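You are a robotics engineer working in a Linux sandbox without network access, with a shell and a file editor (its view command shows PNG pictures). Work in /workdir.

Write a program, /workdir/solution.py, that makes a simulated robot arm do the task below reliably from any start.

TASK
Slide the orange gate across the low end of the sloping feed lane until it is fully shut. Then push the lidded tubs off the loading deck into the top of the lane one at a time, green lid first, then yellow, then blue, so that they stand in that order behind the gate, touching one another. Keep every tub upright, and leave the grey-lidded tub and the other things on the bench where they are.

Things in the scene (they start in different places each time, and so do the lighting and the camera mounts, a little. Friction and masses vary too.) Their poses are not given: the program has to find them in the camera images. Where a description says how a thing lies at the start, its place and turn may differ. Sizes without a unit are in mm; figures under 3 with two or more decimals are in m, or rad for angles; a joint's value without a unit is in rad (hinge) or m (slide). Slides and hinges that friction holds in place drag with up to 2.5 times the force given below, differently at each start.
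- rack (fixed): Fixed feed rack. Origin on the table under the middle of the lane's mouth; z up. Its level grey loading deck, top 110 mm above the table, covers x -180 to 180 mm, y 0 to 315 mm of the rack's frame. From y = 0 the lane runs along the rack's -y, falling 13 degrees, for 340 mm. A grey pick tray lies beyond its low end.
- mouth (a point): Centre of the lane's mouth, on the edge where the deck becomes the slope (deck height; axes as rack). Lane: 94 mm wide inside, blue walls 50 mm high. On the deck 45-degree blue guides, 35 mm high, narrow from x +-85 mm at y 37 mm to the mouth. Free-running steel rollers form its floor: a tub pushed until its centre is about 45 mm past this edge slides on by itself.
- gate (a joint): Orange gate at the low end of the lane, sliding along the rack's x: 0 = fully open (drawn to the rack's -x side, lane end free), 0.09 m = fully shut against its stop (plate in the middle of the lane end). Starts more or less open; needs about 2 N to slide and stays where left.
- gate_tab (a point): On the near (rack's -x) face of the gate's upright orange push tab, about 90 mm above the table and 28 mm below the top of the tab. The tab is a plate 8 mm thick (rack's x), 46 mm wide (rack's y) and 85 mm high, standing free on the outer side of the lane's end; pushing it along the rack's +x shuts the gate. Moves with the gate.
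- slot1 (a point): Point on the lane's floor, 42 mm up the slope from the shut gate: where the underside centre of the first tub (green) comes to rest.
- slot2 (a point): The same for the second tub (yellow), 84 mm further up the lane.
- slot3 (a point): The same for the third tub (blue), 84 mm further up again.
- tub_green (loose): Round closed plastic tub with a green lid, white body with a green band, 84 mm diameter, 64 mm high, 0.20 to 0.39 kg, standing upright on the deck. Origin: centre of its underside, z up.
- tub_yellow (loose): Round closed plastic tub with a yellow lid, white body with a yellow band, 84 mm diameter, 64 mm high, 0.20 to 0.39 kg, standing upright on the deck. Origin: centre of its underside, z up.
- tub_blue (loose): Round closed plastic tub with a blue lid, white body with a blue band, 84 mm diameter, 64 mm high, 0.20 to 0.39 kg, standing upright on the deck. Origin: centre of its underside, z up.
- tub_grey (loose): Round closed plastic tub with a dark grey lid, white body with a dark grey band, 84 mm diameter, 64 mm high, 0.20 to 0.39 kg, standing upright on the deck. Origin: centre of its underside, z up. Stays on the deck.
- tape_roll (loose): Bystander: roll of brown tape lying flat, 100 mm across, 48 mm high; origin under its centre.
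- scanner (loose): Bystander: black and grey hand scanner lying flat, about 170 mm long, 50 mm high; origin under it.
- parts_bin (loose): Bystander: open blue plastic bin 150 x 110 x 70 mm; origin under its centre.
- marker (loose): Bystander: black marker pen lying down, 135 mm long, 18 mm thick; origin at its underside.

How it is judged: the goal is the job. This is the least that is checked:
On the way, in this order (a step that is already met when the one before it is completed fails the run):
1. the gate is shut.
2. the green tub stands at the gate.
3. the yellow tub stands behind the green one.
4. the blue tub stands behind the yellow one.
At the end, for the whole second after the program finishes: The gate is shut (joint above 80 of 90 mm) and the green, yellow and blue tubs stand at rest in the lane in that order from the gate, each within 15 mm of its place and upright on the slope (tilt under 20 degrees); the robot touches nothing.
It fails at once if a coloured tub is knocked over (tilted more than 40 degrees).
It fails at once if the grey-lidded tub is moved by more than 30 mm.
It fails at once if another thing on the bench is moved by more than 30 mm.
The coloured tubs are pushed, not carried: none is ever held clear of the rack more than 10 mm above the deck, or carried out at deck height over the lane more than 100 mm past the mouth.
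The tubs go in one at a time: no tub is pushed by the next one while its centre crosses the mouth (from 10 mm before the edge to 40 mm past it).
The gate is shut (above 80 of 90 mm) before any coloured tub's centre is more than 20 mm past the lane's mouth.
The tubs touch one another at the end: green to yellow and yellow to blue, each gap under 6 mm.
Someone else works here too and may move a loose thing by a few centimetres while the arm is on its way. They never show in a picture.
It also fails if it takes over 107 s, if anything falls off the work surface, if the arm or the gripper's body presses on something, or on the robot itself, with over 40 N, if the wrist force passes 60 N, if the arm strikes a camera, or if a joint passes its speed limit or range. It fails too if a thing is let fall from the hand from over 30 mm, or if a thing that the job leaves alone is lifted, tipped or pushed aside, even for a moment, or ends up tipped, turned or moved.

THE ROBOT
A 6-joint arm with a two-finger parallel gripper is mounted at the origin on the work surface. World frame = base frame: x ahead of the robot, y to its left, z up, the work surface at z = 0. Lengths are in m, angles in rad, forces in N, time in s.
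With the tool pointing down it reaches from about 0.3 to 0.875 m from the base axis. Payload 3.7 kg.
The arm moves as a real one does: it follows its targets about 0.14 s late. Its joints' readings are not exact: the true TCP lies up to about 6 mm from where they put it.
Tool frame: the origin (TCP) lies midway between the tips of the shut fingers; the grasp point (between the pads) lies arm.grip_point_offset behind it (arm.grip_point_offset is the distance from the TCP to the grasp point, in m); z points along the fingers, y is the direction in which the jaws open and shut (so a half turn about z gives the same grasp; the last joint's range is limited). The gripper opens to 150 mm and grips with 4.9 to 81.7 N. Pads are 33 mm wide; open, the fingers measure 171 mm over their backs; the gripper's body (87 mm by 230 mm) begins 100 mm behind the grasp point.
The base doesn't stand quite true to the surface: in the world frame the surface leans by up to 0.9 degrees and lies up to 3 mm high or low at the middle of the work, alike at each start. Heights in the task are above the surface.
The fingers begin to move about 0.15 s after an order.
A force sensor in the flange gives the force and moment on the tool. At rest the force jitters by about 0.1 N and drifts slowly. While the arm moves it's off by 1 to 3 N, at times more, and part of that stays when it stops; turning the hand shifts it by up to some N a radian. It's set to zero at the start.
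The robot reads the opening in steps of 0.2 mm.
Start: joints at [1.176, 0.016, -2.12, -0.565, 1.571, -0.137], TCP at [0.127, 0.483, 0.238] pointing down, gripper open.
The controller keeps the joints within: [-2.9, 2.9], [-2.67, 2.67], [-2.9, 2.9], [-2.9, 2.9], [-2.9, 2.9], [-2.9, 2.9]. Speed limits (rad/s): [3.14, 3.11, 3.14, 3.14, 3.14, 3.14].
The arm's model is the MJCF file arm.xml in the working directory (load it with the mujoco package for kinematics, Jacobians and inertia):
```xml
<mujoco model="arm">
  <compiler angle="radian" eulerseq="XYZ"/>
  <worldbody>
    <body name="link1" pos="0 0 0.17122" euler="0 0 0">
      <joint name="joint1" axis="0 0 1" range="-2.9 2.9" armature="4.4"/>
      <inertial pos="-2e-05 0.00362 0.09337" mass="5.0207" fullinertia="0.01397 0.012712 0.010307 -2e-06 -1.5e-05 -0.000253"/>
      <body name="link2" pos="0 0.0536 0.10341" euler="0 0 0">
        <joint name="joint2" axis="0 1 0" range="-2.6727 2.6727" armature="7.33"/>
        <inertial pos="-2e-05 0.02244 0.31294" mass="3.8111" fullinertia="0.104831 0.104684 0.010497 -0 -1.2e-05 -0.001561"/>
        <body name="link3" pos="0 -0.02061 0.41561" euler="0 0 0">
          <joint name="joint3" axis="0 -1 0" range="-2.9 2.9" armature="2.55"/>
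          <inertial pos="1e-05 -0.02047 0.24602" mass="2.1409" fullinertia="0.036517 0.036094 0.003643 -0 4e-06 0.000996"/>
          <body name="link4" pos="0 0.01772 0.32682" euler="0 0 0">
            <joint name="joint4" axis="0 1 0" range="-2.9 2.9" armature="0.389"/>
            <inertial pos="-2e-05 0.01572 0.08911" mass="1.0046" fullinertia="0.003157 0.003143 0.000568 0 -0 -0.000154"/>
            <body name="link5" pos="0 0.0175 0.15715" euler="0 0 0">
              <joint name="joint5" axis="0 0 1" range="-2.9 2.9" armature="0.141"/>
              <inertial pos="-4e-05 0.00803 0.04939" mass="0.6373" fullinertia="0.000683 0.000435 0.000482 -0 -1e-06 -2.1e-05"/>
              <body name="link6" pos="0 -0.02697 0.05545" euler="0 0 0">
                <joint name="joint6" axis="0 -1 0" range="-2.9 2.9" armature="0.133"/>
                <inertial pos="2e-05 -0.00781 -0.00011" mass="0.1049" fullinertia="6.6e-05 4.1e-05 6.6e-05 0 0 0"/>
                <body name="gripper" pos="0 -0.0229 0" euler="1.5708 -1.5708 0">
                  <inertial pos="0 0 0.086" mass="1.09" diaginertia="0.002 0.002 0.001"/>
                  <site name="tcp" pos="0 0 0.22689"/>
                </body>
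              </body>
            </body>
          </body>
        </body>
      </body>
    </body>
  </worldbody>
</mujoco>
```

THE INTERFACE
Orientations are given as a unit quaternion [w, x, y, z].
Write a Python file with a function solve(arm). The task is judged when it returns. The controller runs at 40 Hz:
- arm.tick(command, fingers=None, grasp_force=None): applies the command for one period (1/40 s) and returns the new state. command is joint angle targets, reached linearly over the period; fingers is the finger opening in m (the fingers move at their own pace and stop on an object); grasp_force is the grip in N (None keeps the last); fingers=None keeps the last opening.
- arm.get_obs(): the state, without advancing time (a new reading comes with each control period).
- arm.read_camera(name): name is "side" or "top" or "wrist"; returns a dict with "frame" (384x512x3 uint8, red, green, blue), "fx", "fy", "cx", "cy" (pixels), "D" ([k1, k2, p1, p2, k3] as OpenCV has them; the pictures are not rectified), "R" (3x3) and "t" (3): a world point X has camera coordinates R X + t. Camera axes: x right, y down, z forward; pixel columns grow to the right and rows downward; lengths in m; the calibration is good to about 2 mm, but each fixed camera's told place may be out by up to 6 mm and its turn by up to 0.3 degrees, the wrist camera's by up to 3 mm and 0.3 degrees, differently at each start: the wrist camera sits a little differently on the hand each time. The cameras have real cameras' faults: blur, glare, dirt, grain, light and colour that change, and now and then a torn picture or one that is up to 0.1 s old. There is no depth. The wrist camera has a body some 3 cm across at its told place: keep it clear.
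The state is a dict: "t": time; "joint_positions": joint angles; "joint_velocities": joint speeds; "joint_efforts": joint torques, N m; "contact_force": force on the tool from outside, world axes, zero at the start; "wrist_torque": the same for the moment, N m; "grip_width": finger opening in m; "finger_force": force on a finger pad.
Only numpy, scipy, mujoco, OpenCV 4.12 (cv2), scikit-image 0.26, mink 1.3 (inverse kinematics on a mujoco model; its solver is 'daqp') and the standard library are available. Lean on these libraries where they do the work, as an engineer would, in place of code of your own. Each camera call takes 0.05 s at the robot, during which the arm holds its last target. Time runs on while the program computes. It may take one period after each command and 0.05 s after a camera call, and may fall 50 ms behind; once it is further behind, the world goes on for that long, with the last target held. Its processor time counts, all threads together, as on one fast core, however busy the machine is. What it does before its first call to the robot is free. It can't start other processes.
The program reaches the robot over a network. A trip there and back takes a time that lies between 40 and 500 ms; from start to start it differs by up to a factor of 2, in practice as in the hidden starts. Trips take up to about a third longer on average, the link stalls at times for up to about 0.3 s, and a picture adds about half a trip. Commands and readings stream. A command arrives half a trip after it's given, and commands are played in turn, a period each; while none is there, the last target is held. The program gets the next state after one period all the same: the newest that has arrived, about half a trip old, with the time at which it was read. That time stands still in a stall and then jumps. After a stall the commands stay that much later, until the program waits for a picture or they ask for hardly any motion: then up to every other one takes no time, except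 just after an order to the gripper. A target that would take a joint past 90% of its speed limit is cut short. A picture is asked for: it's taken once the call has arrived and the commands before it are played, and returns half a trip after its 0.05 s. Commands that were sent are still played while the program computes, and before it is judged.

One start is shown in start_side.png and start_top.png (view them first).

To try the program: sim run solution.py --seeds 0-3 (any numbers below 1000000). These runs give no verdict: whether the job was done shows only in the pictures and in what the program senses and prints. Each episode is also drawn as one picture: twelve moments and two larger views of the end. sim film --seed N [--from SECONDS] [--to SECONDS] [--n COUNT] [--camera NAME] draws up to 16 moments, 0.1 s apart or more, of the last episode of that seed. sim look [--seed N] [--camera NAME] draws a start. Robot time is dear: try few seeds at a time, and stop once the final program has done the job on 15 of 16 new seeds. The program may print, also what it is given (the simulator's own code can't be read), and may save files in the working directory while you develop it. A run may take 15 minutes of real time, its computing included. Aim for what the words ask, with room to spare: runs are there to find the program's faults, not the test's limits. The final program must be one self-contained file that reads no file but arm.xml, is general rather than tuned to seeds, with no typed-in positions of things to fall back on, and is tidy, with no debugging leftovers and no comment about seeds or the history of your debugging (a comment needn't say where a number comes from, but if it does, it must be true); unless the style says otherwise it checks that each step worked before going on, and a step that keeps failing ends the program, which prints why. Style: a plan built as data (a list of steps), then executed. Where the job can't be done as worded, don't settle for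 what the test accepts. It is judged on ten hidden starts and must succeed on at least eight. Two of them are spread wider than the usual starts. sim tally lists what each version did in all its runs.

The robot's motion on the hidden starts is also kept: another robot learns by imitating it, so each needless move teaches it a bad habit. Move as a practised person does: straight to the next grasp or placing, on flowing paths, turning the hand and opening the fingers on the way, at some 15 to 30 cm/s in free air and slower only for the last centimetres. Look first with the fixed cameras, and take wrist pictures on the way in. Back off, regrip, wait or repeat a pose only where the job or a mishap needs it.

View /workdir/start_side.png

View /workdir/start_top.png

```bash
cd /workdir; ls -la; cat arm.xml; sim --help; sim run --help; sim look --help; sim film --help; nproc; python -V
```

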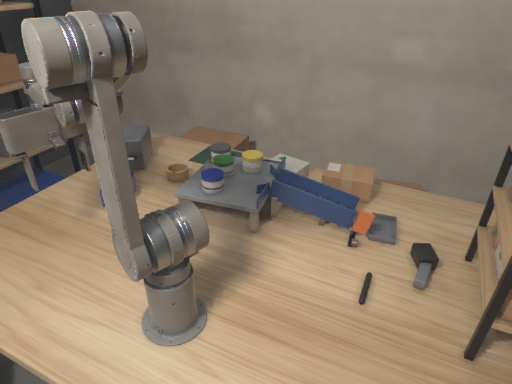

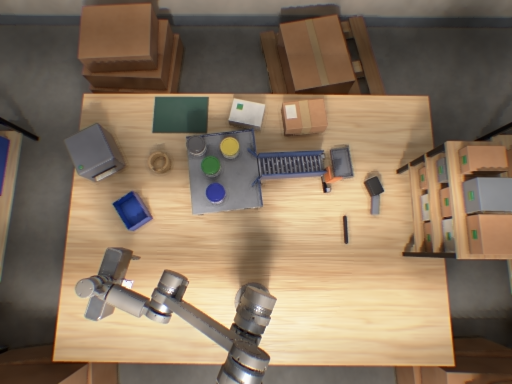

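```text
total 464
drwxr-xr-x  3 agent agent   4096 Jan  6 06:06 .
drwxr-xr-x 23 root  root    4096 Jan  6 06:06 ..
-rw-r--r--  1 agent agent   2086 Jan  1  1970 arm.xml
drwxr-xr-x  2 agent agent   4096 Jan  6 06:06 pics
-rw-r--r--  1 agent agent 247736 Jan  1  1970 start_side.png
-rw-r--r--  1 agent agent 205965 Jan  1  1970 start_top.png
<mujoco model="arm">
  <compiler angle="radian" eulerseq="XYZ"/>
  <worldbody>
    <body name="link1" pos="0 0 0.17122" euler="0 0 0">
      <joint name="joint1" axis="0 0 1" range="-2.9 2.9" armature="4.4"/>
      <inertial pos="-2e-05 0.00362 0.09337" mass="5.0207" fullinertia="0.01397 0.012712 0.010307 -2e-06 -1.5e-05 -0.000253"/>
      <body name="link2" pos="0 0.0536 0.10341" euler="0 0 0">
        <joint name="joint2" axis="0 1 0" range="-2.6727 2.6727" armature="7.33"/>
        <inertial pos="-2e-05 0.02244 0.31294" mass="3.8111" fullinertia="0.104831 0.104684 0.010497 -0 -1.2e-05 -0.001561"/>
        <body name="link3" pos="0 -0.02061 0.41561" euler="0 0 0">
          <joint name="joint3" axis="0 -1 0" range="-2.9 2.9" armature="2.55"/>
          <inertial pos="1e-05 -0.02047 0.24602" mass="2.1409" fullinertia="0.036517 0.036094 0.003643 -0 4e-06 0.000996"/>
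          <body name="link4" pos="0 0.01772 0.32682" euler="0 0 0">
            <joint name="joint4" axis="0 1 0" range="-2.9 2.9" armature="0.389"/>
            <inertial pos="-2e-05 0.01572 0.08911" mass="1.0046" fullinertia="0.003157 0.003143 0.000568 0 -0 -0.000154"/>
            <body name="link5" pos="0 0.0175 0.15715" euler="0 0 0">
              <joint name="joint5" axis="0 0 1" range="-2.9 2.9" armature="0.141"/>
              <inertial pos="-4e-05 0.00803 0.04939" mass="0.6373" fullinertia="0.000683 0.000435 0.000482 -0 -1e-06 -2.1e-05"/>
              <body name="link6" pos="0 -0.02697 0.05545" euler="0 0 0">
                <joint name="joint6" axis="0 -1 0" range="-2.9 2.9" armature="0.133"/>
                <inertial pos="2e-05 -0.00781 -0.00011" mass="0.1049" fullinertia="6.6e-05 4.1e-05 6.6e-05 0 0 0"/>
                <body name="gripper" pos="0 -0.0229 0" euler="1.5708 -1.5708 0">
                  <inertial pos="0 0 0.086" mass="1.09" diaginertia="0.002 0.002 0.001"/>
                  <site name="tcp" pos="0 0 0.22689"/>
                </body>
              </body>
            </body>
          </body>
        </body>
      </body>
    </body>
  </worldbody>
</mujoco>usage: sim [-h] {run,look,film,tally} ...

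positional arguments:
  {run,look,film,tally}

options:
  -h, --help            show this help message and exit
usage: sim run [-h] [--seeds SEEDS] [--film] program

positional arguments:
  program

options:
  -h, --help     show this help message and exit
  --seeds SEEDS
  --film
usage: sim look [-h] [--seed SEED] [--camera CAMERA]

options:
  -h, --help       show this help message and exit
  --seed SEED
  --camera CAMERA
usage: sim film [-h] [--seed SEED] [--from START] [--to STOP] [--n N]
                [--camera CAMERA]

options:
  -h, --help       show this help message and exit
  --seed SEED
  --from START
  --to STOP
  --n N
  --camera CAMERA
4
Python 3.13.15
```

```bash
cd /workdir; for s in 0 1 2 3 4 5 6 7; do sim look --seed $s --camera top; done; sim look --seed 0 --camera wrist; sim look --seed 0; ls -la pics
```

```text
picture: /workdir/pics/look_1.png
picture: /workdir/pics/look_2.png
picture: /workdir/pics/look_3.png
picture: /workdir/pics/look_4.png
picture: /workdir/pics/look_5.png
picture: /workdir/pics/look_6.png
picture: /workdir/pics/look_7.png
picture: /workdir/pics/look_8.png
picture: /workdir/pics/look_9.png
picture: /workdir/pics/look_10.png
total 2444
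drwxr-xr-x 2 agent agent   4096 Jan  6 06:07 .
drwxr-xr-x 3 agent agent   4096 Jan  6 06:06 ..
-rw-r--r-- 1 agent agent 202037 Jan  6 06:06 look_1.png
-rw-r--r-- 1 agent agent 251292 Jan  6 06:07 look_10.png
-rw-r--r-- 1 agent agent 216413 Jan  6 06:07 look_2.png
-rw-r--r-- 1 agent agent 327610 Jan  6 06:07 look_3.png
-rw-r--r-- 1 agent agent 253303 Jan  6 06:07 look_4.png
-rw-r--r-- 1 agent agent 209891 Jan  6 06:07 look_5.png
-rw-r--r-- 1 agent agent 204456 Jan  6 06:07 look_6.png
-rw-r--r-- 1 agent agent 349734 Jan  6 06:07 look_7.png
-rw-r--r-- 1 agent agent 209605 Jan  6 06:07 look_8.png
-rw-r--r-- 1 agent agent 253128 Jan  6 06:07 look_9.png
```

```bash
cd /workdir; python -c "
import cv2,numpy as np
ims=[cv2.imread(f'pics/look_{i}.png') for i in range(1,11)]
print([i.shape for i in ims])
c=[cv2.resize(i[70:290,110:430],None,fx=2,fy=2,interpolation=cv2.INTER_CUBIC) for i in ims[:8]]
cv2.imwrite('m.png',np.vstack([np.hstack(c[i:i+2]) for i in range(0,8,2)]))
"
```

View /workdir/m.png

View /workdir/pics/look_9.png

```text
[(384, 512, 3), (384, 512, 3), (384, 512, 3), (384, 512, 3), (384, 512, 3), (384, 512, 3), (384, 512, 3), (384, 512, 3), (384, 512, 3), (384, 512, 3)]
```

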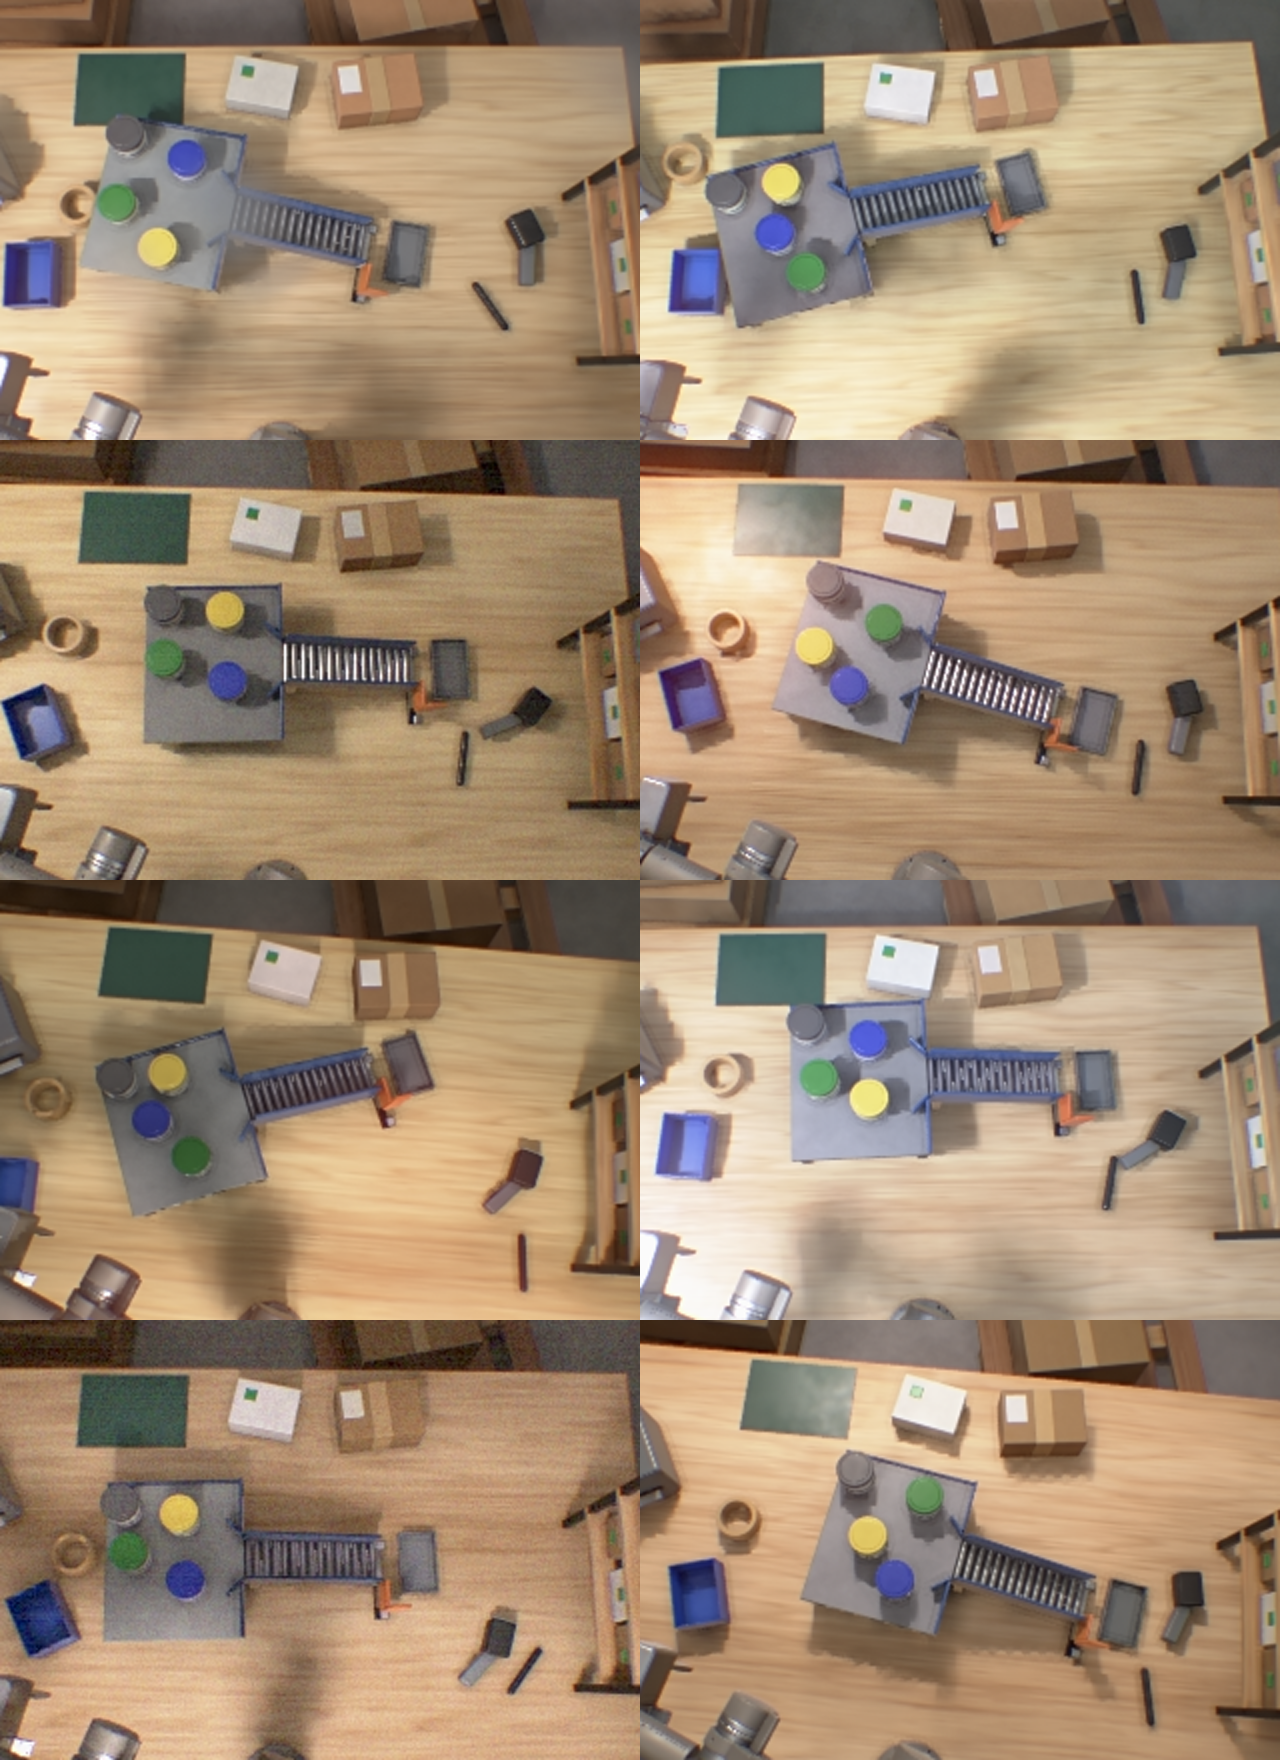

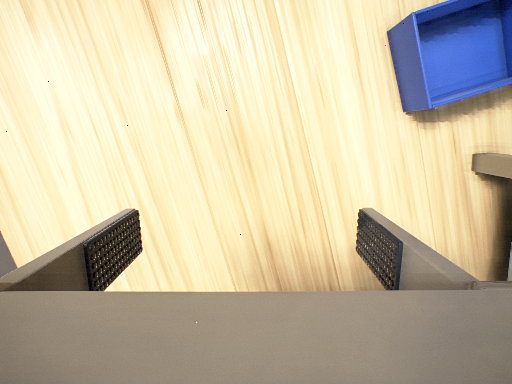

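```bash
cd /workdir; mkdir -p data dev; cat > dev/grab.py <<'E'
import pickle, hashlib, numpy as np
def solve(arm):
    o=arm.get_obs()
    d={'obs':o}
    for n in ('top','side','wrist'):
        d[n]=arm.read_camera(n); print(n, arm.get_obs()['t'])
    h=hashlib.md5(d['top']['frame'].tobytes()).hexdigest()[:6]
    pickle.dump(d,open(f'data/s_{h}.pkl','wb'))
    print('ID',h,arm.grip_point_offset, [a for a in dir(arm) if a[0]!='_'])
E
time sim run dev/grab.py --seeds 0-3; ls data
```

```text
seed 0: ran (2.01 s)
  peaks (forces smoothed over 0.04 s; joint_speed as a share of its limit): {'wrist_N': 0.03, 'joint_speed': 0.0}
  printed:
    top 0.1667
    side 0.4167
    wrist 0.6417
    ID cb286f 0.0115 ['IKError', 'get_obs', 'grip_point_offset', 'read_camera', 'tick']
seed 1: ran (1.98 s)
  peaks (forces smoothed over 0.04 s; joint_speed as a share of its limit): {'wrist_N': 0.03, 'joint_speed': 0.0}
  printed:
    top 0.1583
    side 0.3917
    wrist 0.6333
    ID ac3249 0.0115 ['IKError', 'get_obs', 'grip_point_offset', 'read_camera', 'tick']
seed 2: ran (2.09 s)
  peaks (forces smoothed over 0.04 s; joint_speed as a share of its limit): {'wrist_N': 0.03, 'joint_speed': 0.0}
  printed:
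    top 0.2417
    side 0.4833
    wrist 0.7333
    ID 826e80 0.0115 ['IKError', 'get_obs', 'grip_point_offset', 'read_camera', 'tick']
seed 3: ran (1.99 s)
  peaks (forces smoothed over 0.04 s; joint_speed as a share of its limit): {'wrist_N': 0.03, 'joint_speed': 0.0}
  printed:
    top 0.1667
    side 0.3917
    wrist 0.6333
    ID 481530 0.0115 ['IKError', 'get_obs', 'grip_point_offset', 'read_camera', 'tick']
4 run
s_481530.pkl
s_826e80.pkl
s_ac3249.pkl
s_cb286f.pkl

real	0m13.174s
user	0m0.067s
sys	0m0.029s
```

```bash
cd /workdir; sim run dev/grab.py --seeds 4-23 | grep -E "^seed|ID" | paste - - > data/ids.txt; cat data/ids.txt
cat > dev/ren.py <<'E'
import re,os
m={0:'cb286f',1:'ac3249',2:'826e80',3:'481530'}
for l in open('data/ids.txt'):
    a=re.match(r'seed (\d+).*ID (\w+)',l); m[int(a[1])]=a[2]
for s,h in m.items():
    if os.path.exists(f'data/s_{h}.pkl'): os.rename(f'data/s_{h}.pkl',f'data/start{s}.pkl')
E
python dev/ren.py; python - <<'E'
import pickle,numpy as np,mujoco
np.set_printoptions(precision=4,suppress=True)
m=mujoco.MjModel.from_xml_path('arm.xml');dd=mujoco.MjData(m)
for s in (0,1):
    d=pickle.load(open(f'data/start{s}.pkl','rb'))
    print(d['obs'])
    for n in ('top','side','wrist'):
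        c=d[n]; print(n,{k:v for k,v in c.items() if k!='frame'}, 'C',-np.array(c['R']).T@c['t'])
    dd.qpos[:]=d['obs']['joint_positions'];mujoco.mj_kinematics(m,dd)
    R=dd.site_xmat[0].reshape(3,3);p=dd.site_xpos[0]
    print(R,p); c=d['wrist']; print('cam in tool',R.T@(-np.array(c['R']).T@c['t']-p),'\n',R.T@np.array(c['R']).T)
E
```

```text
seed 4: ran (2.19 s)	    ID 68fd33 0.0115 ['IKError', 'get_obs', 'grip_point_offset', 'read_camera', 'tick']
seed 5: ran (2.42 s)	    ID 7f928c 0.0115 ['IKError', 'get_obs', 'grip_point_offset', 'read_camera', 'tick']
seed 6: ran (2.23 s)	    ID 1036d7 0.0115 ['IKError', 'get_obs', 'grip_point_offset', 'read_camera', 'tick']
seed 7: ran (2.22 s)	    ID 5f962d 0.0115 ['IKError', 'get_obs', 'grip_point_offset', 'read_camera', 'tick']
seed 8: ran (2.18 s)	    ID d531e3 0.0115 ['IKError', 'get_obs', 'grip_point_offset', 'read_camera', 'tick']
seed 9: ran (1.92 s)	    ID ff9adf 0.0115 ['IKError', 'get_obs', 'grip_point_offset', 'read_camera', 'tick']
seed 10: ran (2.1 s)	    ID 67c3e0 0.0115 ['IKError', 'get_obs', 'grip_point_offset', 'read_camera', 'tick']
seed 11: ran (2.04 s)	    ID 990c74 0.0115 ['IKError', 'get_obs', 'grip_point_offset', 'read_camera', 'tick']
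seed 12: ran (2.38 s)	    ID e41a7a 0.0115 ['IKError', 'get_obs', 'grip_point_offset', 'read_camera', 'tick']
seed 13: ran (2.28 s)	    ID 13a28b 0.0115 ['IKError', 'get_obs', 'grip_point_offset', 'read_camera', 'tick']
seed 14: ran (1.92 s)	    ID 7bc5e8 0.0115 ['IKError', 'get_obs', 'grip_point_offset', 'read_camera', 'tick']
seed 15: ran (1.96 s)	    ID 1a3031 0.0115 ['IKError', 'get_obs', 'grip_point_offset', 'read_camera', 'tick']
seed 16: ran (2.29 s)	    ID 976d99 0.0115 ['IKError', 'get_obs', 'grip_point_offset', 'read_camera', 'tick']
seed 17: ran (2.31 s)	    ID 6ad4ce 0.0115 ['IKError', 'get_obs', 'grip_point_offset', 'read_camera', 'tick']
seed 18: ran (1.97 s)	    ID 8f71d1 0.0115 ['IKError', 'get_obs', 'grip_point_offset', 'read_camera', 'tick']
seed 19: ran (2.3 s)	    ID 4ba120 0.0115 ['IKError', 'get_obs', 'grip_point_offset', 'read_camera', 'tick']
seed 20: ran (2.19 s)	    ID a3f5b4 0.0115 ['IKError', 'get_obs', 'grip_point_offset', 'read_camera', 'tick']
seed 21: ran (1.94 s)	    ID 2b6731 0.0115 ['IKError', 'get_obs', 'grip_point_offset', 'read_camera', 'tick']
seed 22: ran (2.02 s)	    ID f63018 0.0115 ['IKError', 'get_obs', 'grip_point_offset', 'read_camera', 'tick']
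seed 23: ran (1.97 s)	    ID 87ec0e 0.0115 ['IKError', 'get_obs', 'grip_point_offset', 'read_camera', 'tick']
{'t': 0.0, 'joint_positions': array([ 1.1762,  0.0164, -2.1196, -0.5643,  1.5708, -0.1368]), 'joint_velocities': array([ 0.0006, -0.0003, -0.0004, -0.0007, -0.0004,  0.0003]), 'joint_efforts': array([ -0.1254, -17.1468,  18.2622,  -4.777 ,  -0.0169,   0.0028]), 'contact_force': array([0., 0., 0.]), 'wrist_torque': array([-0.0001, -0.0008,  0.0005]), 'finger_force': 0.0, 'grip_width': 0.14996}
top {'fx': 314.064, 'fy': 313.624, 'cx': 254.132, 'cy': 191.652, 'D': array([-0.0553,  0.0612, -0.0003,  0.0012, -0.0208]), 'R': array([[-0.0073, -1.    , -0.0024],
       [-0.9822,  0.0076, -0.1879],
       [ 0.1879,  0.001 , -0.9822]]), 't': array([-0.0202,  0.4995,  1.4241])} C [ 0.2228 -0.0255  1.4925]
side {'fx': 370.49066666666664, 'fy': 370.3306666666667, 'cx': 255.6653333333333, 'cy': 195.94799999999998, 'D': array([-0.0074, -0.0532, -0.0006,  0.    ,  0.0362]), 'R': array([[ 0.4264, -0.9045,  0.0025],
       [-0.4805, -0.2288, -0.8466],
       [ 0.7664,  0.3598, -0.5322]]), 't': array([-0.2319,  0.3028,  0.9622])} C [-0.4931 -0.4867  0.769 ]
wrist {'fx': 309.88000000000005, 'fy': 309.456, 'cx': 263.3, 'cy': 194.42000000000002, 'D': array([-0.0568,  0.0683, -0.0002,  0.0008, -0.0218]), 'R': array([[ 0.9673, -0.2537, -0.0007],
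       [-0.2478, -0.9453,  0.2121],
       [-0.0544, -0.2049, -0.9773]]), 't': array([-0.0115,  0.4599,  0.5548])} C [0.1553 0.5455 0.4447]
[[ 0.2549  0.967  -0.0004]
 [ 0.967  -0.2549 -0.0009]
 [-0.0009 -0.0001 -1.    ]] [0.1274 0.4833 0.2382]
cam in tool [ 0.0671  0.0111 -0.2066] 
 [[ 0.0013 -0.9775 -0.2111]
 [ 1.      0.0014 -0.0003]
 [ 0.0005 -0.2111  0.9775]]
{'t': 0.0, 'joint_positions': array([ 1.1762,  0.0164, -2.1196, -0.5643,  1.5708, -0.1368]), 'joint_velocities': array([ 0.0001,  0.0001, -0.0003, -0.0004,  0.0011,  0.001 ]), 'joint_efforts': array([ -0.1239, -17.156 ,  18.2657,  -4.776 ,  -0.0091,   0.0065]), 'contact_force': array([0., 0., 0.]), 'wrist_torque': array([0.0088, 0.0059, 0.0033]), 'finger_force': 0.0, 'grip_width': 0.14996}
top {'fx': 314.064, 'fy': 313.624, 'cx': 254.132, 'cy': 191.652, 'D': array([-0.0553,  0.0612, -0.0003,  0.0012, -0.0208]), 'R': array([[-0.0374, -0.9992, -0.0124],
       [-0.9803,  0.0391, -0.1938],
       [ 0.1942,  0.0049, -0.981 ]]), 't': array([0.0115, 0.4954, 1.4451])} C [ 0.2055 -0.015   1.5137]
side {'fx': 370.49066666666664, 'fy': 370.3306666666667, 'cx': 255.6653333333333, 'cy': 195.94799999999998, 'D': array([-0.0074, -0.0532, -0.0006,  0.    ,  0.0362]), 'R': array([[ 0.4077, -0.9127, -0.0276],
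       [-0.5036, -0.1995, -0.8406],
       [ 0.7617,  0.3566, -0.541 ]]), 't': array([-0.2084,  0.3158,  0.9681])} C [-0.4934 -0.4724  0.7834]
wrist {'fx': 309.88000000000005, 'fy': 309.456, 'cx': 263.3, 'cy': 194.42000000000002, 'D': array([-0.0568,  0.0683, -0.0002,  0.0008, -0.0218]), 'R': array([[ 0.9673, -0.2537, -0.0007],
       [-0.2478, -0.9453,  0.2121],
       [-0.0544, -0.2049, -0.9773]]), 't': array([-0.0115,  0.4599,  0.5548])} C [0.1553 0.5455 0.4447]
[[ 0.255   0.967  -0.0004]
 [ 0.967  -0.255  -0.0009]
 [-0.0009 -0.0001 -1.    ]] [0.1274 0.4833 0.2382]
cam in tool [ 0.0671  0.0111 -0.2066] 
 [[ 0.0013 -0.9775 -0.2111]
 [ 1.      0.0014 -0.0003]
 [ 0.0005 -0.2111  0.9775]]
```

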